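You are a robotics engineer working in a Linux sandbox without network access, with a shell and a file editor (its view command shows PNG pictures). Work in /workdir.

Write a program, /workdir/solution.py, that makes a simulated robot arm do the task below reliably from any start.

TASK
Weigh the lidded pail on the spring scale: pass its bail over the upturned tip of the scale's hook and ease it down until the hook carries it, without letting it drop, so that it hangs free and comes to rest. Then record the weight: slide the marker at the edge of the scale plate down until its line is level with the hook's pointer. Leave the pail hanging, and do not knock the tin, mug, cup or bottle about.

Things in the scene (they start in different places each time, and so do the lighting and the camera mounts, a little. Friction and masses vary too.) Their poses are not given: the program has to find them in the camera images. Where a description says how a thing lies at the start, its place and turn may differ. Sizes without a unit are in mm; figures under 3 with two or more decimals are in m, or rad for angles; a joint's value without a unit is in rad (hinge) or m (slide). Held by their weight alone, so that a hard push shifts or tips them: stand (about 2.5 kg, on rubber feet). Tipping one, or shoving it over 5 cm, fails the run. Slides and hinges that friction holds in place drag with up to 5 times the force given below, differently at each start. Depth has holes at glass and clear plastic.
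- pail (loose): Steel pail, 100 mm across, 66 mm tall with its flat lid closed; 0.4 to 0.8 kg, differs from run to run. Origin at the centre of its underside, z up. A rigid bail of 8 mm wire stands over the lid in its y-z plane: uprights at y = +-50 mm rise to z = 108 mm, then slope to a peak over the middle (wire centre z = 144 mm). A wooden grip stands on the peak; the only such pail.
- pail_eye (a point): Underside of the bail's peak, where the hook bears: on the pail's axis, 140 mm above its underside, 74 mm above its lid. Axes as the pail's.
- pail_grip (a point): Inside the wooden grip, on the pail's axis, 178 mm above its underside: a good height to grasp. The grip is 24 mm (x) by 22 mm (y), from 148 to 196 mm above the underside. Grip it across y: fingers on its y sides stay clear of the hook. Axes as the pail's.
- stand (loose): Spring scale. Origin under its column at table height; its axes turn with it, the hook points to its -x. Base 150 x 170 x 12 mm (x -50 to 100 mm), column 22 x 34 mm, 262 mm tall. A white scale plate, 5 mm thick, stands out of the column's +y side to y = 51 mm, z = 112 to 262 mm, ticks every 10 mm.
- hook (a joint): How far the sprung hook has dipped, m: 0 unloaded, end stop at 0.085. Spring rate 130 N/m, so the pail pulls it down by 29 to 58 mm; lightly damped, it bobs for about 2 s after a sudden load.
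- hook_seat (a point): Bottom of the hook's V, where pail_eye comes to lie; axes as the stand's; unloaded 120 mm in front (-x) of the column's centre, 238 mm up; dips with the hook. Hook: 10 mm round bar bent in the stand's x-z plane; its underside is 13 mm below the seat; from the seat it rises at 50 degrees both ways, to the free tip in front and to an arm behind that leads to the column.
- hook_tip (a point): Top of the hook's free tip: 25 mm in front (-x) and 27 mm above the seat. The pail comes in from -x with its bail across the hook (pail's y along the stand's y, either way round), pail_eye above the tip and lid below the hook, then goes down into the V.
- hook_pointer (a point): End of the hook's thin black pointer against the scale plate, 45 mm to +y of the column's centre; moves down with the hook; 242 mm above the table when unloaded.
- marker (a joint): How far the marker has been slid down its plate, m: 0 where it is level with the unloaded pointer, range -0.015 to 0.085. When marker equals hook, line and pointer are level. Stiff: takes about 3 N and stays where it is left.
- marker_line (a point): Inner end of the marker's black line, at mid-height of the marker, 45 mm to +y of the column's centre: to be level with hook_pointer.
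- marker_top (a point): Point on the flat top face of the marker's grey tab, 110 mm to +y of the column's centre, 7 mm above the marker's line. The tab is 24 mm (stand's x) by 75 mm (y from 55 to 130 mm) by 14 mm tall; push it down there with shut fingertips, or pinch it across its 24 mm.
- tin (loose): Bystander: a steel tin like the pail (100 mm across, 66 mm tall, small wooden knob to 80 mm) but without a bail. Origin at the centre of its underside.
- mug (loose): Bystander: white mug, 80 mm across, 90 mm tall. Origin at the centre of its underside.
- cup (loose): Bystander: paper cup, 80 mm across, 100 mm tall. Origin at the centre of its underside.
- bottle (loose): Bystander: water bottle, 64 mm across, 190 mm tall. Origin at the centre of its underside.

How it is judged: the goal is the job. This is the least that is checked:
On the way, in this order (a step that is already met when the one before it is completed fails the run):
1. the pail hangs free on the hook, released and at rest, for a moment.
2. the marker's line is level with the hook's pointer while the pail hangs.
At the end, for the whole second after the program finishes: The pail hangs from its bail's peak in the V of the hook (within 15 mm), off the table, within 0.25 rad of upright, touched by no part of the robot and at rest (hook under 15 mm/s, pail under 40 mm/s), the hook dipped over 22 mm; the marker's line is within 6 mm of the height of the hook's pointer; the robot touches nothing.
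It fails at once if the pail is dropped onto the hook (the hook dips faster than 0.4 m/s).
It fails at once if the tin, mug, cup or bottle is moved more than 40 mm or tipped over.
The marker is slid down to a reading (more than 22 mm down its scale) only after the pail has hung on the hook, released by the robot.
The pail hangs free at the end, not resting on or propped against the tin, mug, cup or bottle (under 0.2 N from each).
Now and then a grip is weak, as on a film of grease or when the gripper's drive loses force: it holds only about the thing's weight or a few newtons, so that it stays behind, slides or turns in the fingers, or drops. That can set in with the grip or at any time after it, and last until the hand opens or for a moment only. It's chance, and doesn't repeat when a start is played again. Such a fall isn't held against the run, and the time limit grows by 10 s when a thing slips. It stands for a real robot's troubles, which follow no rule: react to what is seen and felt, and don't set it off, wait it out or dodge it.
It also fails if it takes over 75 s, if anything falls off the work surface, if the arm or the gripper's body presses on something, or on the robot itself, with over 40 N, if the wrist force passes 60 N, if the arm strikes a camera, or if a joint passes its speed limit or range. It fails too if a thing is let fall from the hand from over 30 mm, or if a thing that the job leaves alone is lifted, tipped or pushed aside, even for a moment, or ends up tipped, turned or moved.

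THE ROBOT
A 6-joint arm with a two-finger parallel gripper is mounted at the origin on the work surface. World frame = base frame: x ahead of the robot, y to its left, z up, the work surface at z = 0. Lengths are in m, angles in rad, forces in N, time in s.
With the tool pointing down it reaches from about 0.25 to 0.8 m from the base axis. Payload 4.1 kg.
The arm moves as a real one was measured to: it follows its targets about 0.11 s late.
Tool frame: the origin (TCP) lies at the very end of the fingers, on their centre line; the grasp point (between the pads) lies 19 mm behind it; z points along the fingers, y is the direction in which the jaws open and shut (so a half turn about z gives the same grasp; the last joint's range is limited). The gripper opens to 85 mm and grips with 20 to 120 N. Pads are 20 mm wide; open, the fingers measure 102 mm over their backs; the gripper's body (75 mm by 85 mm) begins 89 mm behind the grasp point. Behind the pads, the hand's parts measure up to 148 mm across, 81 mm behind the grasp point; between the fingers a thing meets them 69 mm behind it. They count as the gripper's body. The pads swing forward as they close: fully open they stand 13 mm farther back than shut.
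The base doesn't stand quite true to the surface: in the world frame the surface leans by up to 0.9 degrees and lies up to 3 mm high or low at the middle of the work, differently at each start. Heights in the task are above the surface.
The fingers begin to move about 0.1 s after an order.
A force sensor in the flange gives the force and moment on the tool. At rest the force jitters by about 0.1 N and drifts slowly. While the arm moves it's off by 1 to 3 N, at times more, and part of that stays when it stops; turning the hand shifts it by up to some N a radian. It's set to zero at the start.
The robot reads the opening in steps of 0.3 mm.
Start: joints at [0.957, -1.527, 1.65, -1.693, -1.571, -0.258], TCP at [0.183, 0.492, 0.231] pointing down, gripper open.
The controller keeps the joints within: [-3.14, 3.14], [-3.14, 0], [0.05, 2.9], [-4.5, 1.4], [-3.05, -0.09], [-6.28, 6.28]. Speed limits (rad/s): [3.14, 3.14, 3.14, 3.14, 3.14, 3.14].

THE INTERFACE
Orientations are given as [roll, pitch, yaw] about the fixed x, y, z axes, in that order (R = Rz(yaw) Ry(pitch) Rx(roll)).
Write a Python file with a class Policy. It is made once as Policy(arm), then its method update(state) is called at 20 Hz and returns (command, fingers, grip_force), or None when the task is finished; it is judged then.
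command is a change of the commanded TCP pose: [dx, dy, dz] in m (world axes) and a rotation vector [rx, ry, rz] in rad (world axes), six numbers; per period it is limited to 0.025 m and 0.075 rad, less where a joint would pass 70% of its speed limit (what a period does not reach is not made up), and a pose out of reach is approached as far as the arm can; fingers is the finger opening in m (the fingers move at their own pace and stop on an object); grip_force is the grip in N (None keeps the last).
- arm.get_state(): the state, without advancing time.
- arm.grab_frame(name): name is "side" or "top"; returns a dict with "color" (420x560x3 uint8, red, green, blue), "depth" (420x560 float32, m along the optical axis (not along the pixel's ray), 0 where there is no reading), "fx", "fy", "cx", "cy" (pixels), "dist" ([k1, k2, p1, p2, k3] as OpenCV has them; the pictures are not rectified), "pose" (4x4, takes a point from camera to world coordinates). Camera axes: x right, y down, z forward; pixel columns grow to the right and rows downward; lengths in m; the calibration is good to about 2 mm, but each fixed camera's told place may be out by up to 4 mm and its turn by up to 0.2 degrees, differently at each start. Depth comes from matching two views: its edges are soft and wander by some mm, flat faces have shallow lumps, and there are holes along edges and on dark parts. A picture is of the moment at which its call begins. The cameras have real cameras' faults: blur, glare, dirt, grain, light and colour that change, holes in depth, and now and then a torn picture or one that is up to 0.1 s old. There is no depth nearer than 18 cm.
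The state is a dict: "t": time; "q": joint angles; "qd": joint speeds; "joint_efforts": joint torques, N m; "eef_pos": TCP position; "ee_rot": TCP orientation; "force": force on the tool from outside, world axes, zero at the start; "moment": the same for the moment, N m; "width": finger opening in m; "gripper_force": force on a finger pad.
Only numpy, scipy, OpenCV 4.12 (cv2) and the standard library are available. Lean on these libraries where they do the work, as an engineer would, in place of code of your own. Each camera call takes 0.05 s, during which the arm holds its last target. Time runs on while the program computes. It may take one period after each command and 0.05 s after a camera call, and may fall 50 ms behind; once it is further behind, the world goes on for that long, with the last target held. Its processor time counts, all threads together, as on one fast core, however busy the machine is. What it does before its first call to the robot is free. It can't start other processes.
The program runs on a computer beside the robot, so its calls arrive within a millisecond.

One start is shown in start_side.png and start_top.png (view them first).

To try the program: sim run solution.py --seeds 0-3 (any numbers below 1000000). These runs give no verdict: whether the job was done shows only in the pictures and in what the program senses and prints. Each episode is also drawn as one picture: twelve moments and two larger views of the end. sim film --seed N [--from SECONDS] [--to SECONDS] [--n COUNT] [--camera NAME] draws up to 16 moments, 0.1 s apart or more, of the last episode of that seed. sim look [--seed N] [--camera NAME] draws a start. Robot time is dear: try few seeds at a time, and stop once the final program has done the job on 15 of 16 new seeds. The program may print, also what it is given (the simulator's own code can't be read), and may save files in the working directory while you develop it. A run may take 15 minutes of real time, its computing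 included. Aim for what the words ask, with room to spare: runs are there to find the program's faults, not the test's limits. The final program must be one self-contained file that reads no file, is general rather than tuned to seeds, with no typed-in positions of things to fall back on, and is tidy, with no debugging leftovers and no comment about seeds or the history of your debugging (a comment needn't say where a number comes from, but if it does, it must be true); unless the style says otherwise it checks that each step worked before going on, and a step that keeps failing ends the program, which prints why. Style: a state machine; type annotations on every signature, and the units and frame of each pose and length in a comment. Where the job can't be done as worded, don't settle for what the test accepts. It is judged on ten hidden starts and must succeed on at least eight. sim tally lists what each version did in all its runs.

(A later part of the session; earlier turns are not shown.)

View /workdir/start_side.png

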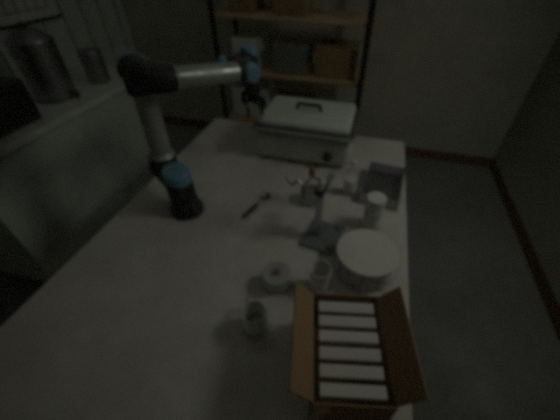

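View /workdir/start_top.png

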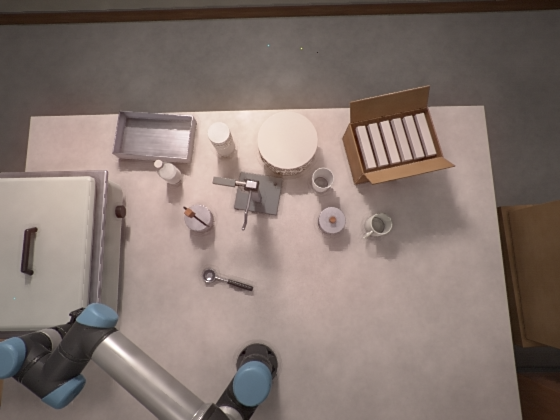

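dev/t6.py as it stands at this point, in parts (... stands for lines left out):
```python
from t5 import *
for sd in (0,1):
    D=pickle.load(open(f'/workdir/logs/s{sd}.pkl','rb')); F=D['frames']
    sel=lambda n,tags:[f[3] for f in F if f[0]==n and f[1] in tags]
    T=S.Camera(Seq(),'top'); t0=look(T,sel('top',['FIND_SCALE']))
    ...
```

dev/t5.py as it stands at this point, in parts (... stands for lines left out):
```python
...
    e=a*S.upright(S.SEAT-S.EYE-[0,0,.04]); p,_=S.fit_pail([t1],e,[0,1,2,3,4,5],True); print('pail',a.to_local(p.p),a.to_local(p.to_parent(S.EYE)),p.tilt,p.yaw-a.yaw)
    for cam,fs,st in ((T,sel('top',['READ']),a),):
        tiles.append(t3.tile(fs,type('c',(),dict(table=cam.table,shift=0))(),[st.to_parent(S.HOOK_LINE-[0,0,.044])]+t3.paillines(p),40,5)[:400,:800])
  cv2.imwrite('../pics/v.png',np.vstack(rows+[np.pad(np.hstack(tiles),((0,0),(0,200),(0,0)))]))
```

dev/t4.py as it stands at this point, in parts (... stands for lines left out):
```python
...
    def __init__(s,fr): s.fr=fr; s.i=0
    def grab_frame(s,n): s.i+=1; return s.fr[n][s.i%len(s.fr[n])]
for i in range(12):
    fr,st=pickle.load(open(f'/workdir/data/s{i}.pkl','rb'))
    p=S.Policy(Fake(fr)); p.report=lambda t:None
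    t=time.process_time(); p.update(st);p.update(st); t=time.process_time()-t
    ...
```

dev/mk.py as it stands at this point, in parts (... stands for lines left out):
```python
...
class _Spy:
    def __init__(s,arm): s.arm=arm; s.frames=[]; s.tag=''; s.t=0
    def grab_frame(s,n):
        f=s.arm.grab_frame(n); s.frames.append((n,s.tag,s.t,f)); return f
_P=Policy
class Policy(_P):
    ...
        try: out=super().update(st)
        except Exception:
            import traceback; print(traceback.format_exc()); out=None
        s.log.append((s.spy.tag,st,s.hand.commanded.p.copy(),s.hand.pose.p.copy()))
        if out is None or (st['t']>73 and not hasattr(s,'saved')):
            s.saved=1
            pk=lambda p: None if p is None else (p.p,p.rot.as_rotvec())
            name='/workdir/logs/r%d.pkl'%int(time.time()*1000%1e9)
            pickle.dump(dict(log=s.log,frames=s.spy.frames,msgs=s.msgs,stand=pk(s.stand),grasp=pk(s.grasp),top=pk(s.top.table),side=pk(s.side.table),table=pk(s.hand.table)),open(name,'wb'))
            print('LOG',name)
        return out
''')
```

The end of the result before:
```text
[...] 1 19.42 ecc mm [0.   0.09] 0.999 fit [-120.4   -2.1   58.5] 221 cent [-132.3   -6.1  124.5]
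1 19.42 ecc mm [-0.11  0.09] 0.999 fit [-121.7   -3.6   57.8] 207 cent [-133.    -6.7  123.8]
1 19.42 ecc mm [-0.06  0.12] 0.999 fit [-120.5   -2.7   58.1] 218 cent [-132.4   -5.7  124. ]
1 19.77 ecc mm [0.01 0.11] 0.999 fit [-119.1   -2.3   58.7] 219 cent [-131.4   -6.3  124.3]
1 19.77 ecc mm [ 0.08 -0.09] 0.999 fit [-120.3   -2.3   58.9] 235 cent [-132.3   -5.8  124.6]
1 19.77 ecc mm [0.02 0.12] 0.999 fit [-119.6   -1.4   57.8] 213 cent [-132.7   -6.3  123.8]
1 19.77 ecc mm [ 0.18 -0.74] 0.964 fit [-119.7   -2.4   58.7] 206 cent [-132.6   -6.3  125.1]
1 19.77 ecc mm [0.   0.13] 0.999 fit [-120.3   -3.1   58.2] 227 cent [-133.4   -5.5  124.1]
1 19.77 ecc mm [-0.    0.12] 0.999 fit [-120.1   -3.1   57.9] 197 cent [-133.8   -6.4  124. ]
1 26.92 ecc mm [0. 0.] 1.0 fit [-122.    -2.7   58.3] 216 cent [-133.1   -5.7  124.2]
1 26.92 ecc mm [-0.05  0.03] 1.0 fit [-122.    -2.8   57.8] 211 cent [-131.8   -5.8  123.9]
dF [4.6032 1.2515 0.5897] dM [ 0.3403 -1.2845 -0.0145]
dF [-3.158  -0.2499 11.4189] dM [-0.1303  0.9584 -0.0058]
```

```bash
cd /workdir/dev; cat > t7.py <<'E'
from t5 import *
from scipy.optimize import minimize_scalar
tiles=[]
for sd in (0,1):
    D=pickle.load(open(f'/workdir/logs/s{sd}.pkl','rb')); F=D['frames']
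    sel=lambda n,tags:[f[3] for f in F if f[0]==n and f[1] in tags]
    T,Sd=S.Camera(Seq(),'top'),S.Camera(Seq(),'side')
    t0,s0=look(T,sel('top',['FIND_SCALE'])),look(Sd,sel('side',['FIND_SCALE']))
    r=S.detect_stand([t0,s0]); h=S.measure_tab(t0,r); a=S.fit_stand(t0,r,h); b=S.fit_stand(s0,a,None)
    t1,s1=look(T,sel('top',['READ'])[:6]),look(Sd,sel('side',['FIND_PAIL']))
    for hd in (False,True):
        p,n=S.fit_pail([s1],b*S.upright([-.12,0,.058]),[0,1,2],hd); print(sd,hd,b.to_local(p.p)*1e3,n)
    cam=type('c',(),dict(table=Sd.table,shift=0))()
    A=t3.tile(sel('side',['FIND_PAIL']),cam,[b.to_parent(S.HOOK_LINE-[0,0,.046])]+t3.paillines(b*S.upright([-.12,0,.058])),32,7)
    s2=look(Sd,sel('side',['INSPECT']))
    for hd in (True,False):
        p,n=S.fit_pail([s2],b*S.upright(S.ENTRY_EYE-S.EYE),[0,1,2],hd); print(' held',hd,b.to_local(p.p)*1e3,n)
    tiles.append(np.hstack([A,t3.tile(sel('side',['INSPECT']),cam,t3.paillines(p),32,7)]))
    def arm_side(c,st):
        l,e=st.to_local(c.points),st.to_local(c.eye)
        m=(l[:,0]>-0.09)&(l[:,0]<-0.03)&(abs(l[:,1])<0.035)&(l[:,2]>0.16)
        d=l[m]-e; q=e+d*(-e[1]/d[:,1])[:,None]
        dz=np.interp(q[:,0],S.HOOK_LINE[:,0],S.HOOK_LINE[:,2])-q[:,2]
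        return np.median(dz).round(4),dz.mean().round(4),len(dz)
    print('side arm',arm_side(s0,b),arm_side(s1,b))
    def arm_top(c,st):
        l=st.to_local(c.points); m=(l[:,0]>-0.074)&(l[:,0]<-0.032)&(abs(l[:,1])<0.009)&(l[:,2]>0.16)
        z=np.sort(l[m,2])[::-1]; return z[:10].mean().round(4),np.median(z[:12]).round(4),len(z)
    print('top arm',arm_top(t0,a),arm_top(t1,a))
cv2.imwrite('../pics/v.png',np.vstack(tiles))
for i in range(12):
    fr=pickle.load(open(f'/workdir/data/s{i}.pkl','rb'))[0]
    T,Sd=S.Camera(Seq(),'top'),S.Camera(Seq(),'side')
    t0,s0=look(T,fr['top']),look(Sd,fr['side'])
    r=S.detect_stand([t0,s0]); h=S.measure_tab(t0,r); a=S.fit_stand(t0,r,h); b=S.fit_stand(s0,a,None)
    print(i,arm_top(t0,a),arm_side(s0,b))
E
python3 t7.py | sed 's/np.float64//g'
```

View /workdir/pics/v.png

```text
0 False [-119.9625    1.9691   58.7989] 287
0 True [-120.684     1.8405   58.7188] 287
 held True [-213.7687    2.8434  141.9118] 320
 held False [-212.9647    2.8974  141.7693] 320
side arm ((-0.0026), (-0.0019), 13) ((0.0413), (0.0426), 13)
top arm ((0.2499), (0.2497), 34) ((0.2046), (0.2039), 35)
1 False [-119.3699    1.7188   58.6268] 252
1 True [-120.1103    1.6697   58.5701] 252
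 held True [-211.0648    5.3306  141.9619] 318
 held False [-209.6758    5.4049  141.8677] 318
side arm ((-0.001), (-0.0004), 11) ((0.0421), (0.0419), 10)
top arm ((0.2503), (0.2497), 27) ((0.205), (0.2045), 24)
0 ((0.2506), (0.2501), 32) ((-0.0023), (-0.002), 13)
1 ((0.2514), (0.2513), 31) ((-0.0011), (-0.0002), 18)
2 ((0.2504), (0.2504), 32) ((-0.0022), (-0.002), 17)
3 ((0.2499), (0.2499), 29) ((-0.0017), (-0.0014), 22)
4 ((0.2486), (0.2484), 28) ((-0.0017), (-0.0022), 26)
5 ((0.2494), (0.2491), 31) ((-0.0008), (-0.0021), 20)
6 ((0.2516), (0.2509), 38) ((-0.0015), (-0.0019), 21)
7 ((0.2497), (0.2494), 26) ((-0.0026), (-0.0024), 11)
8 ((0.2502), (0.2496), 32) ((-0.0026), (-0.002), 8)
9 ((0.251), (0.2507), 28) ((-0.002), (-0.0015), 17)
10 ((0.2473), (0.2467), 25) ((-0.0016), (-0.0013), 20)
11 ((0.2502), (0.2497), 27) ((-0.0012), (-0.0013), 10)
```

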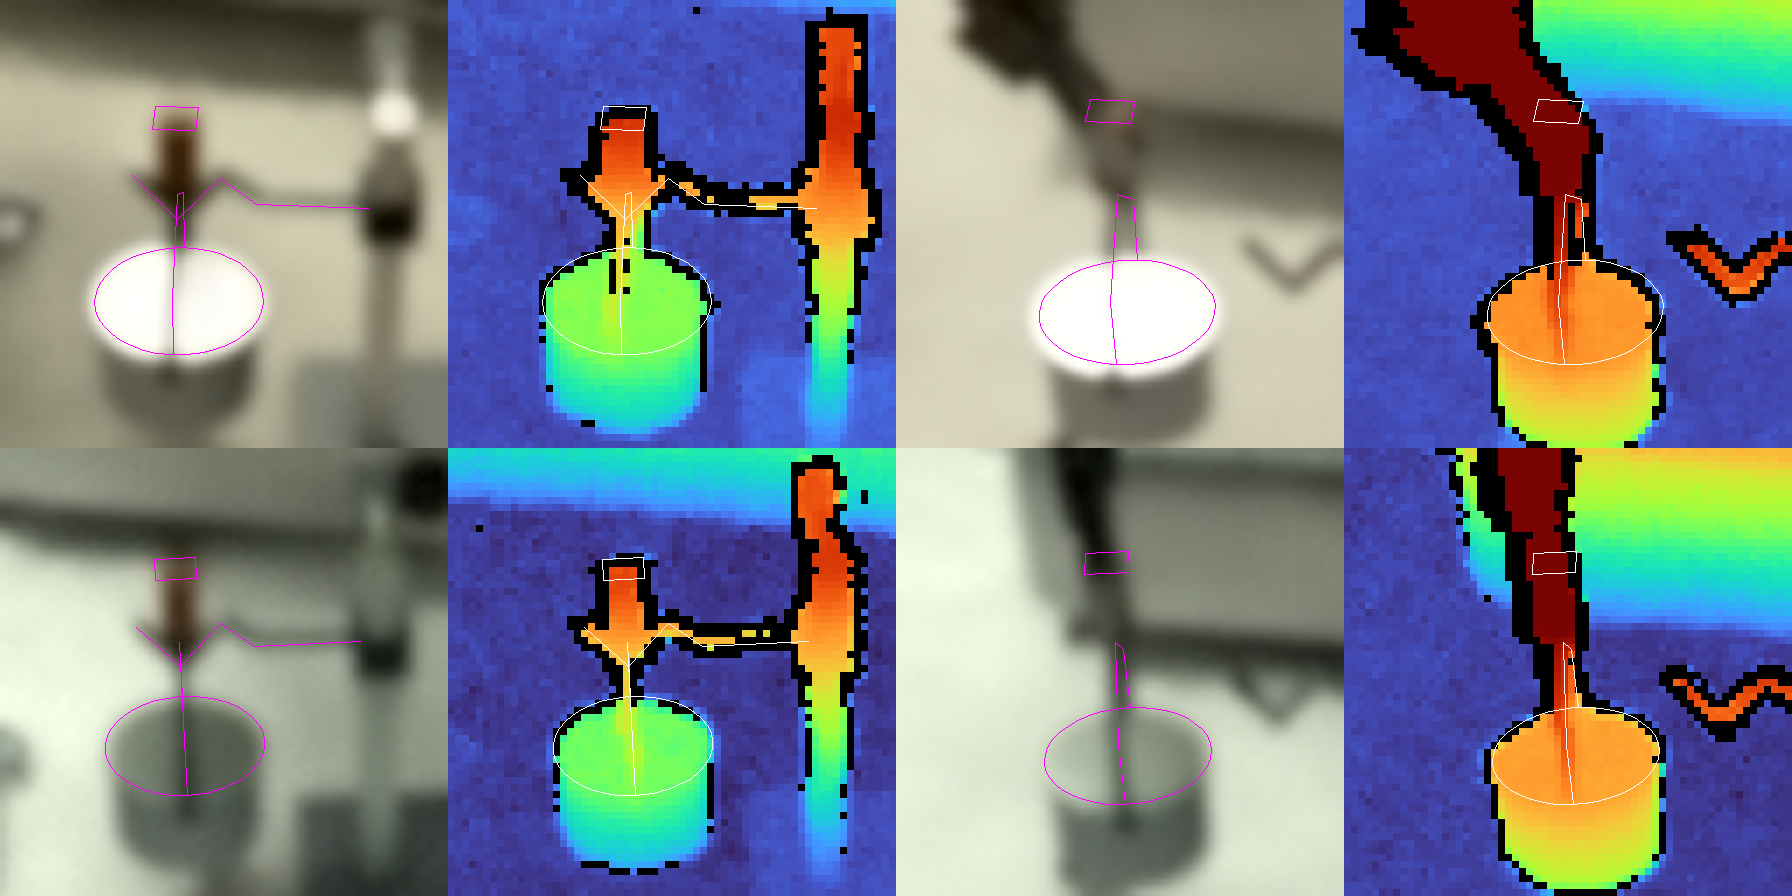

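```bash
cd /workdir; python3 - <<'E'
s=open('solution.py').read()
def rep(a,b,n=1):
    global s
    assert s.count(a)==n,(a,s.count(a))
    s=s.replace(a,b)
rep("""                      [-0.075, 0, 0.242], [-0.011, 0, 0.242]])
""","""                      [-0.078, 0, 0.245], [-0.011, 0, 0.245]])
HOOK_ARM_TOP = 0.250
SEATED_GAP = 0.0063  # eye above seat: the grip's lower edges (12 mm out, 8 mm up) rest on the 50 degree flanks
""")
rep("GRASP_DEPTH = 0.019\n","GRASP_DEPTH = 0.019\nSENSOR = np.array([0.0, 0.0, -0.275])  # the point that the sensed moment is taken about\n")
rep("GRIP_FORCE = 90.0  # N\n","GRIP_FORCE = 90.0  # N\nLIGHT_GRIP_FORCE = 25.0  # N: lets the grip slide before the table is pressed hard\n")
rep("TIME_LIMIT = 75.0  # s\n","")
rep("MAX_SETBACKS = 3","MAX_SETBACKS = 4")
rep("from collections import Counter\n","from collections import Counter, deque\n")
a=s.index("def measure_tab("); b=s.index("def fit_stand(")
s=s[:a]+'''def measure_tab(clouds: list[Cloud], stand: Pose) -> Optional[float]:
    """Height (m, table frame) of the top face of the marker's tab."""
    x, y, z = stand.to_local(np.vstack([cloud.points[cloud.smooth] for cloud in clouds])).T
    face = (np.abs(x) < 0.007) & (y > TAB_Y[0] + 0.01) & (y < TAB_Y[1] - 0.006) & (z > 0.155) & (z < 0.275)
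    return float(np.median(z[face])) if face.sum() >= 10 else None


def measure_hook(top: Cloud, stand: Pose) -> Optional[float]:
    """How far (m) the hook has dipped, from the crest of its level arm as seen from above."""
    x, y, z = stand.to_local(top.points).T
    arm = np.sort(z[(x > -0.074) & (x < -0.032) & (np.abs(y) < 0.009) & (z > 0.16) & (z < 0.27)])
    return HOOK_ARM_TOP - float(np.median(arm[-10:])) if len(arm) >= 18 else None


'''+s[b:]
rep('''    if support < 120:
        pose, support = fit_pail([top, side], guess, [0, 1, 2, 5], with_handle=True)
    return pose if support >= 60 else None
''','''    clouds = [top] if support >= 120 else [top, side]
    leaning, support = fit_pail(clouds, pose, [0, 1, 2, 3, 4, 5], with_handle=True)
    if support < 60:
        return None
    return leaning if leaning.tilt > 0.07 else fit_pail(clouds, pose, [0, 1, 2, 5], with_handle=True)[0]
''')
rep("def find_raised_pail(clouds: list[Cloud], expected: Pose, drop: float) -> Optional[Pose]:","def find_raised_pail(clouds: list[Cloud], expected: Pose, drop: float, with_handle: bool) -> Optional[Pose]:")
rep('''[0, 1, 2], with_handle=False)
    return pose if support >= 60 else None''','''[0, 1, 2], with_handle)
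    return pose if support >= 60 and pose.p[2] > 0.015 else None''')
rep("(0.0, -0.25, 0.25, -0.5, 0.5)","(0.0, 0.25, -0.25, 0.5, -0.5)")
rep("np.maximum(0.075 - self.room, 0.0) + 20.0 * np.maximum(0.09 - self.room_high","np.maximum(0.068 - self.room, 0.0) + 20.0 * np.maximum(0.085 - self.room_high")
a=s.index("class Hand:")
s=s[:a]+'''class Hand:
    """Turns tool poses in the table frame into a command per period, and keeps what the arm feels."""

    def __init__(self, state: dict[str, Any]) -> None:
        self.state = state
        self.table = upright([0.0, 0.0, 0.0])  # the table frame in the world frame
        self.commanded = self.measured()  # tool pose, world frame
        self.opening = OPEN_WIDTH  # m
        self.grip = GRIP_FORCE  # N
        self.wrenches: deque[Array] = deque(maxlen=40)  # force (N) and moment (N m), world axes

    def sense(self, state: dict[str, Any]) -> None:
        self.state = state
        self.wrenches.append(np.r_[state["force"], state["moment"]])

    def measured(self) -> Pose:
        """The tool's measured pose, world frame."""
        return Pose(np.array(self.state["eef_pos"]), Rotation.from_euler("xyz", self.state["ee_rot"]))

    @property
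    def target(self) -> Pose:
        """The tool's commanded pose, table frame."""
        return self.table.inverse() * self.commanded

    def wrench(self, duration: float) -> Array:
        """Mean force (N) and moment (N m) on the tool over the last `duration` (s), world axes."""
        return np.mean(list(self.wrenches)[-round(duration / PERIOD):], axis=0)

    def bump(self, limit: float) -> Callable[[], bool]:
        """A test for the force having changed by more than `limit` (N) from now."""
        reference = self.wrench(0.15)[:3]
        return lambda: bool(np.linalg.norm(self.wrench(PERIOD)[:3] - reference) > limit)

    def step(self, pose: Pose) -> Command:
        """The command that makes `pose` (table frame) the target."""
        world = self.table * pose
        change = np.r_[world.p - self.commanded.p, (world.rot * self.commanded.rot.inv()).as_rotvec()]
        self.commanded = world
        return change, self.opening, self.grip

    def move(self, goal: Pose, speed: float, stop: Optional[Callable[[], bool]] = None,
             acceleration: float = 1.0) -> Motion:
        """Go straight to `goal` (table frame); returns False if `stop` cut the move short.

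        `speed` (m/s) and `acceleration` (m/s^2) are upper bounds; turns take up to 1.2 rad/s.
        """
        start = self.target
        shift, turn = goal.p - start.p, (goal.rot * start.rot.inv()).as_rotvec()
        length = max(np.linalg.norm(shift), np.linalg.norm(turn) * speed / 1.2)
        if length < 1e-5:
            return True
        peak = min(speed, np.sqrt(length * acceleration))
        ramp = max(peak / acceleration, 2 * PERIOD)
        profile = np.convolve(np.ones(int(np.ceil(length / peak / PERIOD))), np.hanning(int(1.3 * ramp / PERIOD) + 2))
        for share in np.cumsum(np.trim_zeros(profile)) / profile.sum():
            if stop is not None and stop():
                return False
            yield self.step(Pose(start.p + share * shift, Rotation.from_rotvec(share * turn) * start.rot))
        return True

    def wait(self, duration: float) -> Motion:
        """Hold still for `duration` (s)."""
        for _ in range(round(duration / PERIOD)):
            yield self.step(self.target)

    def settle(self) -> Motion:
        """Come to rest, and make up for any part of the last moves that the controller left out."""
        yield from self.wait(0.3)
        goal, measured = self.target, self.measured()
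        if (np.linalg.norm(measured.p - self.commanded.p) > 0.0025
                or (measured.rot * self.commanded.rot.inv()).magnitude() > 0.015):
            self.commanded = measured
            yield from self.move(goal, 0.1)
            yield from self.wait(0.3)

    def set_fingers(self, opening: float) -> Motion:
        """Order an `opening` (m) and wait until the fingers stand still."""
        self.opening = opening
        yield from self.wait(0.25)
        for _ in range(20):
            before = self.state["width"]
            yield from self.wait(0.1)
            if abs(self.state["width"] - before) < 0.0005:
                break

    def travel(self, goal: Pose) -> Motion:
        """Go to `goal` (table frame, at or above TRAVEL_Z) with an empty hand, rising first."""
        if self.target.p[2] < TRAVEL_Z - 0.005:
            yield from self.move(self.target.at_height(TRAVEL_Z), 0.25)
        yield from self.move(goal, 0.45)
        yield from self.settle()


# ---------------------------------------------------------------- the state machine

class State(Enum):
    FIND_SCALE = auto()
    FIND_PAIL = auto()
    GRASP = auto()
    CARRY = auto()
    INSPECT = auto()
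    THREAD = auto()
    LOWER = auto()
    BACK_OUT = auto()
    SET_DOWN = auto()
    LET_GO = auto()
    READ = auto()
    SLIDE = auto()
    DONE = auto()


class Policy:
    """Each state is a generator that yields commands and returns the next state, or raises Setback."""

    def __init__(self, arm: Any) -> None:
        self.top, self.side = Camera(arm, "top"), Camera(arm, "side")
        self.hand: Optional[Hand] = None
        self.machine = self.run()
        self.viewpoint: Optional[Pose] = None  # tool, table frame: the arm is out of the cameras' way
        self.stand: Optional[Pose] = None  # table frame
        self.pail: Optional[Pose] = None  # table frame, as last seen on the table
        self.grasp: Optional[Pose] = None  # the tool in the pail frame
        self.floor: Optional[Floor] = None
        self.weight = 0.0  # N, as felt
        self.loaded = np.zeros(6)  # force (N) and moment (N m), world axes, with the pail free in front of the hook
        self.dip = 0.0  # m, the hook's, as last seen
        self.tab_top = TAB_TOP_AT_ZERO  # m, table frame, as last seen
        self.pressed_to: Optional[float] = None  # m, table frame: fingertip height at the end of the last push

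    def update(self, state: dict[str, Any]) -> Optional[Command]:
        if self.hand is None:
            self.hand = Hand(state)
        self.hand.sense(state)
        return next(self.machine, None)

    def run(self) -> Motion:
        """Run the states in turn. After a setback go to the state's fallback, until it has failed too often."""
        table: dict[State, tuple[Callable[[], Motion], State]] = {
            State.FIND_SCALE: (self.find_scale, State.FIND_SCALE),
            State.FIND_PAIL: (self.find_pail, State.FIND_PAIL),
            State.GRASP: (self.grasp_pail, State.LET_GO),
            State.CARRY: (self.carry, State.SET_DOWN),
            State.INSPECT: (self.inspect, State.SET_DOWN),
            State.THREAD: (self.thread, State.BACK_OUT),
            State.LOWER: (self.lower, State.BACK_OUT),
            State.BACK_OUT: (self.back_out, State.BACK_OUT),
            State.SET_DOWN: (self.set_down, State.SET_DOWN),
            State.LET_GO: (self.let_go, State.LET_GO),
            State.READ: (self.read, State.FIND_PAIL),
            State.SLIDE: (self.slide, State.READ),
        }
        setbacks: Counter[State] = Counter()
        state = State.FIND_SCALE
        while state is not State.DONE:
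            action, fallback = table[state]
            self.report(state.name)
            try:
                state = yield from action()
            except Setback as reason:
                setbacks[state] += 1
                self.report(f"{state.name} failed: {reason}")
                if setbacks[state] >= MAX_SETBACKS:
                    self.report(f"giving up: {state.name} failed {MAX_SETBACKS} times, last because {reason}")
                    return
                state = fallback

    def report(self, text: str) -> None:
        print(f"{self.hand.state['t']:5.1f} s  {text}")

    # ---- helpers of the states

    def holding(self) -> bool:
        """Whether the wooden grip is between the fingers."""
        return bool(abs(self.hand.state["width"] - GRIP_WIDTH) < 0.005)

    def check_grip(self) -> None:
        if not self.holding():
            raise Setback("the pail is not between the fingers")
        if self.hand.state["gripper_force"] < 0.5 * GRIP_FORCE:
            raise Setback("the grip has lost its force")

    def tool_for_eye(self, eye: Array) -> Pose:
        """The tool pose (table frame) that holds the bail across the hook, the eye at `eye` (m, stand frame)."""
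        return self.stand * upright(eye - EYE) * self.grasp

    def move_loaded(self, goal: Pose, speed: float, limit: float) -> Motion:
        """Move with the pail to `goal` (table frame) at `speed` (m/s); stop if it is lost or meets `limit` (N)."""
        bump = self.hand.bump(limit)
        if not (yield from self.hand.move(goal, speed, lambda: bump() or not self.holding(), acceleration=0.5)):
            raise Setback("the pail ran into something" if self.holding() else "the pail slipped out of the fingers")

    def locate_pail(self, top: Cloud, side: Cloud) -> None:
        """Look for the pail on the table and map what stands around it."""
        self.pail = find_standing_pail(top, side)
        if self.pail is not None:
            half_turns = nearest_half_turn(self.pail.yaw, self.stand.yaw) - self.pail.yaw
            self.pail = self.pail * upright([0.0, 0.0, 0.0], half_turns)
            self.floor = Floor([top, side], self.pail, stand_outline(self.stand, self.tab_top))

    def hanging_pail(self, clouds: list[Cloud]) -> Optional[Pose]:
        """The pail's pose (table frame) if it is under the hook's V and off the table."""
        highest = self.stand * upright(SEAT - EYE - [0.0, 0.0, 0.015])
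        return find_raised_pail(clouds, highest, 0.055, with_handle=True)

    # ---- the states

    def find_scale(self) -> Motion:
        """Find the table and the stand, and bring both cameras to agree on them."""
        yield from self.hand.wait(PERIOD)
        top, side = self.top.look(6), self.side.look(5)
        rough = detect_stand([top, side])
        if rough is None:
            raise Setback("the scale is not to be seen")
        self.tab_top = measure_tab([top], rough) or TAB_TOP_AT_ZERO
        from_top = fit_stand(top, rough, self.tab_top)
        from_side = fit_stand(side, from_top, None) if from_top is not None else None
        if from_side is None:
            raise Setback("the hook is not to be seen")
        self.hand.table = Pose((self.top.table.p + self.side.table.p) / 2,
                               Rotation.concatenate([self.top.table.rot, self.side.table.rot]).mean())
        half = (from_side.p - from_top.p) / 2  # m, table axes
        self.stand = from_top.shifted(half)
        self.locate_pail(self.top.correct(top, half), self.side.correct(side, -half))
        self.viewpoint = pointing_down([*self.hand.target.p[:2], TRAVEL_Z], self.stand.yaw + np.pi / 4)
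        return State.GRASP if self.pail is not None else State.FIND_PAIL

    def find_pail(self) -> Motion:
        """Step out of view and see where the pail is: on the hook or on the table."""
        yield from self.hand.travel(self.viewpoint)
        top, side = self.top.look(4), self.side.look(3)
        if self.hanging_pail([top, side]) is not None:
            return State.READ
        self.locate_pail(top, side)
        if self.pail is None:
            raise Setback("the pail neither stands on the table nor hangs on the hook")
        return State.GRASP

    def grasp_pail(self) -> Motion:
        """Take the wooden grip across its y sides and lift the pail just clear, feeling its weight."""
        hand = self.hand
        self.grasp = choose_grasp(self.pail, stand_outline(self.stand, self.tab_top))
        goal = self.pail * self.grasp
        back = -goal.rot.apply([0.0, 0.0, 1.0])
        hand.opening, hand.grip = OPEN_WIDTH, GRIP_FORCE
        yield from hand.travel(goal.shifted(back * (TRAVEL_Z - goal.p[2]) / back[2]))
        if not ((yield from hand.move(goal.shifted(0.055 * back), 0.2, hand.bump(12.0)))
                and (yield from hand.move(goal, 0.06, hand.bump(10.0)))):
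            raise Setback("the fingers met something on the way down")
        yield from hand.wait(0.3)
        empty = hand.wrench(1.0)
        yield from hand.set_fingers(0.0)
        self.check_grip()
        yield from hand.move(goal.shifted([0.0, 0.0, 0.02]), 0.03)
        yield from hand.wait(0.4)
        self.weight = float(empty[2] - hand.wrench(0.7)[2])
        self.report(f"the pail feels like {self.weight:.1f} N")
        if not self.holding() or self.weight < 2.2:
            raise Setback("the pail stayed behind")
        return State.CARRY

    def carry(self) -> Motion:
        """Carry the pail around the other things to the front of the hook."""
        entry = self.stand * upright(ENTRY_EYE - EYE)
        corner, height = self.floor.route(self.pail.p, entry.p)
        first, second = (np.linalg.norm((corner - end.p)[:2]) for end in (self.pail, entry))
        yaw = self.pail.yaw + nearest_half_turn(entry.yaw - self.pail.yaw, 0.0) * first / (first + second)
        for pail in (self.pail, upright(corner, yaw), entry):
            self.check_grip()
            yield from self.move_loaded(pail.at_height(height) * self.grasp, 0.22, 15.0)
        self.check_grip()
        yield from self.move_loaded(entry * self.grasp, 0.15, 15.0)
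        return State.INSPECT

    def inspect(self) -> Motion:
        """See how the pail really sits in the fingers, and correct the grasp pose by it."""
        hand = self.hand
        yield from hand.settle()
        self.loaded = hand.wrench(0.15)
        expected = hand.target * self.grasp.inverse()
        seen = find_raised_pail([self.side.look(5)], expected, 0.04, with_handle=False)
        if seen is None:
            raise Setback("the pail is not to be seen under the hand")
        self.grasp = seen.inverse() * hand.target
        offset = self.stand.rot.inv().apply(seen.p - expected.p)  # m, stand axes
        self.report(f"the pail is {np.round(1000 * offset, 1)} mm from where it was expected")
        if offset[2] < -0.006 or np.linalg.norm(offset[:2]) > 0.02:
            raise Setback("the pail has slipped in the fingers")
        self.check_grip()
        return State.THREAD

    def thread(self) -> Motion:
        """Pass the bail over the hook's tip until the eye is above the seat."""
        yield from self.move_loaded(self.tool_for_eye(ENTRY_EYE), 0.08, 8.0)
        yield from self.move_loaded(self.tool_for_eye(np.array([*SEAT[:2], ENTRY_EYE[2]])), 0.07, 7.0)
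        return State.LOWER

    def lower(self) -> Motion:
        """Ease the pail down until the spring carries it, giving way sideways so that it finds the V's bottom."""
        hand = self.hand
        seated = self.tool_for_eye(SEAT + [0.0, 0.0, SEATED_GAP])
        yield from self.move_loaded(seated.shifted([0.0, 0.0, 0.012]), 0.05, 10.0)
        lever = seated.rot.apply(self.grasp.to_local(EYE) - SENSOR)  # m, table axes: from the sensor to the eye
        end_z = seated.p[2] - np.clip(self.weight / SPRING_RATE, *DIP_RANGE)  # m, table frame
        while hand.target.p[2] > end_z and hand.wrench(0.3)[2] - self.loaded[2] < self.weight + 0.5:
            if not self.holding():
                raise Setback("the pail slipped out of the fingers")
            load = hand.wrench(PERIOD) - self.loaded
            # The sideways force (N) is taken from the moment, which is much less noisy.
            sideways = (np.array([load[4], -load[3]]) + lever[:2] * load[2]) / lever[2]
            if np.linalg.norm(sideways) > 12.0 or np.linalg.norm((hand.target.p - seated.p)[:2]) > 0.02:
                raise Setback("the bail is caught beside the V")
            fastest = np.interp(hand.target.p[2] - end_z, [0.005, 0.03], [0.002, 0.01])  # m/s
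            give = 0.008 * sideways / max(1.0, 0.008 * np.linalg.norm(sideways) / fastest)  # m/s
            yield hand.step(hand.target.shifted(PERIOD * np.array([*give, -0.022])))
        yield from hand.wait(0.4)
        carried = hand.wrench(0.25)[2] - self.loaded[2]
        self.report(f"the hook takes {carried:.1f} N")
        if carried < 0.4 * self.weight:
            raise Setback("the hook does not take the weight")
        return State.LET_GO

    def back_out(self) -> Motion:
        """Take a pail that is still in the fingers back over the tip."""
        yield from self.hand.wait(0.2)
        if not self.holding():
            return State.LET_GO
        entry = self.tool_for_eye(ENTRY_EYE)
        yield from self.move_loaded(self.hand.target.at_height(entry.p[2]), 0.05, 18.0)
        yield from self.move_loaded(entry, 0.07, 18.0)
        return State.INSPECT

    def set_down(self) -> Motion:
        """Put a pail that is still in the fingers on a free part of the table, to take it afresh."""
        hand = self.hand
        yield from hand.wait(0.2)
        if not self.holding():
            return State.LET_GO
        pail = hand.target * self.grasp.inverse()
        place = upright(self.floor.free_place(pail.p), pail.yaw)
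        yield from self.move_loaded(place.at_height(pail.p[2]) * self.grasp, 0.15, 15.0)
        yield from self.move_loaded(place.at_height(min(pail.p[2], 0.04)) * self.grasp, 0.15, 15.0)
        hand.grip = LIGHT_GRIP_FORCE
        yield from hand.wait(0.2)
        touched = hand.bump(4.0)
        yield from hand.move(place * self.grasp, 0.025, lambda: touched() or not self.holding())
        return State.LET_GO

    def let_go(self) -> Motion:
        """Open the fingers and draw them back along their own line."""
        hand = self.hand
        yield from hand.set_fingers(OPEN_WIDTH)
        if hand.state["width"] < OPEN_WIDTH - 0.01:
            raise Setback("the fingers did not open")
        back = -hand.target.rot.apply([0.0, 0.0, 1.0])
        yield from hand.move(hand.target.shifted(back * max(TRAVEL_Z - hand.target.p[2], 0.0) / back[2]), 0.2)
        return State.FIND_PAIL

    def read(self) -> Motion:
        """With the pail hanging still in the V, see how far the hook has dipped and where the marker is."""
        yield from self.hand.travel(self.viewpoint)
        tops = [self.top.look(4)]
        side = self.side.look(3)
        tops.append(self.top.look(4))
        pails = [self.hanging_pail([top, side]) for top in tops]
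        if any(pail is None for pail in pails):
            raise Setback("the pail is not on the hook")
        if np.linalg.norm(pails[0].p - pails[1].p) > 0.0025:
            raise Setback("the pail is not at rest")
        eye = self.stand.to_local(np.mean([pail.to_parent(EYE) for pail in pails], axis=0))  # m, stand frame
        if np.linalg.norm((eye - SEAT)[:2]) > 0.013:
            raise Setback("the pail hangs beside the V")
        tab_top = measure_tab(tops, self.stand) or measure_tab([*tops, side], self.stand)
        if tab_top is None:
            raise Setback("the marker is not to be seen")
        self.tab_top = tab_top

        # The pail's height is the finer measure of the dip; the hook's own arm decides if the two disagree.
        self.dip = float(SEAT[2] + SEATED_GAP - eye[2])
        direct = [dip for dip in (measure_hook(top, self.stand) for top in tops) if dip is not None]
        self.report(f"DEV lid {1000*self.dip:.1f} direct {np.round(1000*np.array(direct),1)} eye {np.round(1000*eye,1)} tabs {[np.round(249-1000*(measure_tab([c],self.stand) or 0),1).item() for c in (*tops,side)]}")
        if direct:
            gap = float(np.mean(direct)) - self.dip
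            self.dip += gap * (0.25 if abs(gap) < 0.004 else 0.75)
        marker = TAB_TOP_AT_ZERO - tab_top
        self.report(f"hook at {1000 * self.dip:.1f} mm, marker at {1000 * marker:.1f} mm")
        if marker < self.dip - 0.002:
            return State.SLIDE
        if marker > self.dip + 0.005:
            raise Setback("the marker is below the pointer, and cannot be pushed up")
        self.report(f"done: the pail weighs {SPRING_RATE * self.dip:.1f} N")
        return State.DONE

    def slide(self) -> Motion:
        """Push the marker down with shut fingertips.

        The first push stops short, as the cameras place the arm only to some mm. It ties the fingertips'
        height to the marker's seen height, so that the next one can go exactly the rest of the way.
        """
        hand = self.hand
        remaining = self.tab_top - (TAB_TOP_AT_ZERO - self.dip)  # m
        if self.pressed_to is None:
            touch_z, gap, stroke = self.tab_top, 0.014, remaining - 0.008
        else:
            touch_z, gap, stroke = self.pressed_to, 0.007, remaining
        above = self.stand * pointing_down([0.0, PUSH_Y, TRAVEL_Z], np.pi / 2)
        hand.opening = 0.0
        yield from hand.travel(above)
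        yield from hand.move(above.at_height(touch_z + gap), 0.15)
        yield from hand.wait(0.3)
        free = hand.wrench(0.3)
        finished = yield from hand.move(above.at_height(touch_z - stroke), 0.025, hand.bump(28.0))
        yield from hand.wait(0.3)
        if not finished:
            raise Setback("the marker does not give way")
        if hand.wrench(0.3)[2] - free[2] < 1.0:
            raise Setback("the fingertips do not feel the marker")
        self.pressed_to = float(hand.target.p[2])
        return State.READ
'''
open('solution.py','w').write(s)
m=open('dev/mk.py').read()
m=m.replace("s.frames.append((n,s.tag,s.t,f)); return f","s.frames.append((n,s.tag,s.t,f)); return f")
m=m.replace("s.hand.pose.p.copy()","s.hand.table.to_local(st['eef_pos'])")
m=m.replace("frames=s.spy.frames,","nframes=len(s.spy.frames),")
m=m.replace("            print('LOG',name)","""            for k in range(0,len(s.spy.frames),30): pickle.dump(s.spy.frames[k:k+30],open(name+'.f%03d'%k,'wb'))
            print('LOG',name,'frames',len(s.spy.frames))""")
open('dev/mk.py','w').write(m)
g=open('dev/go.sh').read()
g=g.replace("    if m: os.rename(m.group(1),f'/workdir/logs/s{s}.pkl')","""    if m:
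        import glob,pickle
        D=pickle.load(open(m.group(1),'rb')); fs=sorted(glob.glob(m.group(1)+'.f*'))
        D['frames']=[x for f in fs for x in pickle.load(open(f,'rb'))]
        pickle.dump(D,open(f'/workdir/logs/s{s}.pkl','wb'))
        for f in fs+[m.group(1)]: os.remove(f)
        print('    frames',D['nframes'])""")
open('dev/go.sh','w').write(g)
E
python3 dev/t4.py && time dev/go.sh 2-5
```

```text
0 1.39 0.04 [0.606 0.044 0.   ] 0.18 [ 0.574  0.249 -0.   ] -0.07 lean -0.5 (array([0.406, 0.264, 0.   ]), 0.045) [0.394 0.007] [0.378 0.004 0.   ]
1 1.41 0.05 [0.587 0.141 0.   ] 0.23 [0.395 0.269 0.   ] 0.21 lean 0.0 (array([0.374, 0.12 , 0.   ]), 0.06926875086398018) [0.378 0.091] [0.398 0.036 0.   ]
2 1.36 0.05 [ 0.636 -0.022  0.   ] -0.21 [ 0.562  0.329 -0.   ] -0.45 lean 0.0 (array([0.422, 0.04 , 0.   ]), 0.0688190078765657) [0.426 0.023] [ 0.418 -0.032  0.   ]
3 1.36 0.03 [ 0.594 -0.036  0.   ] -0.17 [ 0.572 -0.257  0.   ] 0.71 lean 0.0 (array([ 0.358, -0.072,  0.   ]), 0.06745308986984377) [0.382 0.   ] [ 0.378 -0.06   0.   ]
4 1.34 0.04 [0.605 0.024 0.   ] 0.19 [0.519 0.207 0.001] -0.28 lean 0.0 (array([0.358, 0.008, 0.   ]), 0.045) [ 0.394 -0.015] [ 0.378 -0.02   0.   ]
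5 1.13 0.04 [ 0.565 -0.05   0.   ] 0.15 [ 0.477 -0.222 -0.001] 0.59 lean 0.0 (array([ 0.326, -0.104,  0.   ]), 0.045) [ 0.353 -0.084] [ 0.338 -0.088  0.   ]
6 0.93 0.04 [ 0.612 -0.035  0.   ] -0.12 [0.558 0.17  0.001] -0.18 lean 0.0 (array([0.39 , 0.024, 0.   ]), 0.06730621667090717) [ 0.399 -0.009] [ 0.382 -0.016  0.   ]
7 1.34 0.04 [0.654 0.139 0.   ] -0.13 [0.448 0.15  0.001] 0.09 lean 0.0 (array([0.438, 0.152, 0.   ]), 0.045) [0.441 0.166] [0.426 0.172 0.   ]
8 1.20 0.04 [0.626 0.107 0.   ] 0.14 [ 0.478 -0.382  0.   ] -0.44 lean 0.0 (array([0.406, 0.056, 0.   ]), 0.045) [0.413 0.078] [0.406 0.044 0.   ]
9 1.19 0.03 [0.574 0.09  0.   ] 0.15 [ 0.573 -0.308  0.001] 0.23 lean 0.0 (array([0.358, 0.024, 0.   ]), 0.07036248820401696) [0.361 0.059] [0.378 0.    0.   ]
10 1.31 0.04 [ 0.582 -0.041  0.   ] -0.17 [0.421 0.227 0.001] 0.16 lean 0.0 (array([0.438, 0.2  , 0.   ]), 0.045) [ 0.37  -0.004] [ 0.35  -0.016  0.   ]
11 1.25 0.04 [0.554 0.098 0.   ] -0.21 [ 0.398 -0.337  0.   ] -0.47 lean 0.0 (array([0.342, 0.12 , 0.   ]), 0.06726300671310345) [0.344 0.143] [0.374 0.052 0.   ]
seed 2: ran (39.88 s, 0.47 s of it while the program computed)
  peaks (forces smoothed over 0.04 s; joint_speed as a share of its limit): {'wrist_N': 12.19, 'joint_speed': 0.47}
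  printed:
      0.0 s  FIND_SCALE
      0.1 s  GRASP
      7.5 s  the pail feels like 5.9 N
      7.5 s  CARRY
     11.3 s  INSPECT
     11.6 s  the pail is [ 0.4  6.  -1.6] mm from where it was expected
     11.6 s  THREAD
     13.6 s  LOWER
     17.2 s  the hook takes 6.3 N
     17.2 s  LET_GO
     18.5 s  FIND_PAIL
     20.6 s  READ
     21.3 s  DEV lid 44.6 direct [45.8 45.8] eye [-119.6    1.6  199.7] tabs [7.5, 8.1, 9.3]
     21.3 s  hook at 44.9 mm, marker at 7.6 mm
     21.3 s  SLIDE
     27.1 s  READ
     29.9 s  DEV lid 44.9 direct [46.3 45.9] eye [-119.6    1.6  199.4] tabs [33.2, 33.1, 34.2]
     29.9 s  hook at 45.2 mm, marker at 33.2 mm
     29.9 s  SLIDE
     35.0 s  READ
     37.9 s  DEV lid 44.6 direct [45.8 44.8] eye [-119.1    1.1  199.7] tabs [46.3, 46.1, 45.6]
     37.9 s  hook at 44.8 mm, marker at 46.2 mm
     37.9 s  done: the pail weighs 5.8 N
    frames 56
seed 3: ran (39.4 s, 0.6 s of it while the program computed)
  peaks (forces smoothed over 0.04 s; joint_speed as a share of its limit): {'wrist_N': 5.04, 'joint_speed': 0.49}
  printed:
      0.0 s  FIND_SCALE
      0.1 s  GRASP
      8.0 s  the pail feels like 4.9 N
      8.0 s  CARRY
     12.1 s  INSPECT
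     12.4 s  the pail is [-2.9  5.  -2. ] mm from where it was expected
     12.4 s  THREAD
     14.4 s  LOWER
     17.7 s  the hook takes 5.7 N
     17.7 s  LET_GO
     18.9 s  FIND_PAIL
     21.1 s  READ
     21.7 s  DEV lid 33.1 direct [37.2 35.7] eye [-118.7    1.3  211.2] tabs [3.0, 2.8, 1.5]
     21.7 s  hook at 33.9 mm, marker at 2.9 mm
     21.7 s  SLIDE
     27.1 s  READ
     29.9 s  DEV lid 32.4 direct [33.7 35.6] eye [-118.5    1.5  211.9] tabs [28.4, 27.6, 27.7]
     29.9 s  hook at 32.9 mm, marker at 28.0 mm
     29.9 s  SLIDE
     34.5 s  READ
     37.4 s  DEV lid 32.5 direct [35.5 33.8] eye [-119.2    1.3  211.8] tabs [32.4, 32.8, 32.0]
     37.4 s  hook at 33.1 mm, marker at 32.6 mm
     37.4 s  done: the pail weighs 4.3 N
    frames 56
seed 4: ran (48.13 s, 0.63 s of it while the program computed)
  peaks (forces smoothed over 0.04 s; joint_speed as a share of its limit): {'wrist_N': 7.36, 'joint_speed': 0.48}
  printed:
      0.0 s  FIND_SCALE
      0.1 s  GRASP
      7.3 s  the pail feels like 1.7 N
      7.3 s  GRASP failed: the pail stayed behind
      7.3 s  LET_GO
      8.8 s  FIND_PAIL
     10.7 s  GRASP
     16.8 s  the pail feels like 5.5 N
     16.8 s  CARRY
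     20.5 s  INSPECT
     20.8 s  the pail is [-1.   0.3 -1.4] mm from where it was expected
     20.8 s  THREAD
     22.7 s  LOWER
     26.2 s  the hook takes 6.3 N
     26.2 s  LET_GO
     27.5 s  FIND_PAIL
     29.6 s  READ
     30.3 s  DEV lid 38.6 direct [40.1 39.9] eye [-119.3   -0.4  205.7] tabs [1.0, 0.5, 3.2]
     30.3 s  hook at 39.0 mm, marker at 0.7 mm
     30.3 s  SLIDE
     35.8 s  READ
     38.6 s  DEV lid 38.6 direct [39.8 41. ] eye [-119.5    0.6  205.7] tabs [28.0, 28.3, 249]
     38.6 s  hook at 39.1 mm, marker at 28.2 mm
     38.6 s  SLIDE
     43.4 s  READ
     46.2 s  DEV lid 38.8 direct [38.7 39.3] eye [-119.4    0.5  205.5] tabs [38.8, 39.5, 249]
     46.2 s  hook at 38.8 mm, marker at 39.1 mm
     46.2 s  done: the pail weighs 5.0 N
    frames 63
seed 5: ran (40.24 s, 0.44 s of it while the program computed)
  peaks (forces smoothed over 0.04 s; joint_speed as a share of its limit): {'wrist_N': 7.36, 'joint_speed': 0.51}
  printed:
      0.0 s  FIND_SCALE
      0.1 s  GRASP
      7.8 s  the pail feels like 6.9 N
      7.8 s  CARRY
     11.2 s  INSPECT
     11.5 s  the pail is [ 0.3  2.7 -1.1] mm from where it was expected
     11.5 s  THREAD
     13.4 s  LOWER
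     17.3 s  the hook takes 7.7 N
     17.3 s  LET_GO
     18.6 s  FIND_PAIL
     20.8 s  READ
     21.4 s  DEV lid 51.0 direct [51.  51.6] eye [-120.3    0.3  193.3] tabs [-2.4, -2.4, -4.3]
     21.4 s  hook at 51.0 mm, marker at -2.4 mm
     21.4 s  SLIDE
     27.7 s  READ
     30.6 s  DEV lid 50.6 direct [50.3 51.3] eye [-120.5    0.8  193.7] tabs [41.1, 41.1, 249]
     30.6 s  hook at 50.7 mm, marker at 41.1 mm
     30.6 s  SLIDE
     35.4 s  READ
     38.2 s  DEV lid 51.2 direct [50.2 49.7] eye [-121.1    0.4  193.1] tabs [50.5, 49.8, 249]
     38.2 s  hook at 50.9 mm, marker at 50.0 mm
     38.2 s  done: the pail weighs 6.6 N
    frames 56
seed 2 drawn, picture: /workdir/pics/film_18_2.png
seed 3 drawn, picture: /workdir/pics/film_18_3.png
seed 4 drawn, picture: /workdir/pics/film_18_4.png
seed 5 drawn, picture: /workdir/pics/film_18_5.png
4 run

real	4m22.673s
user	0m1.866s
sys	0m2.377s
```

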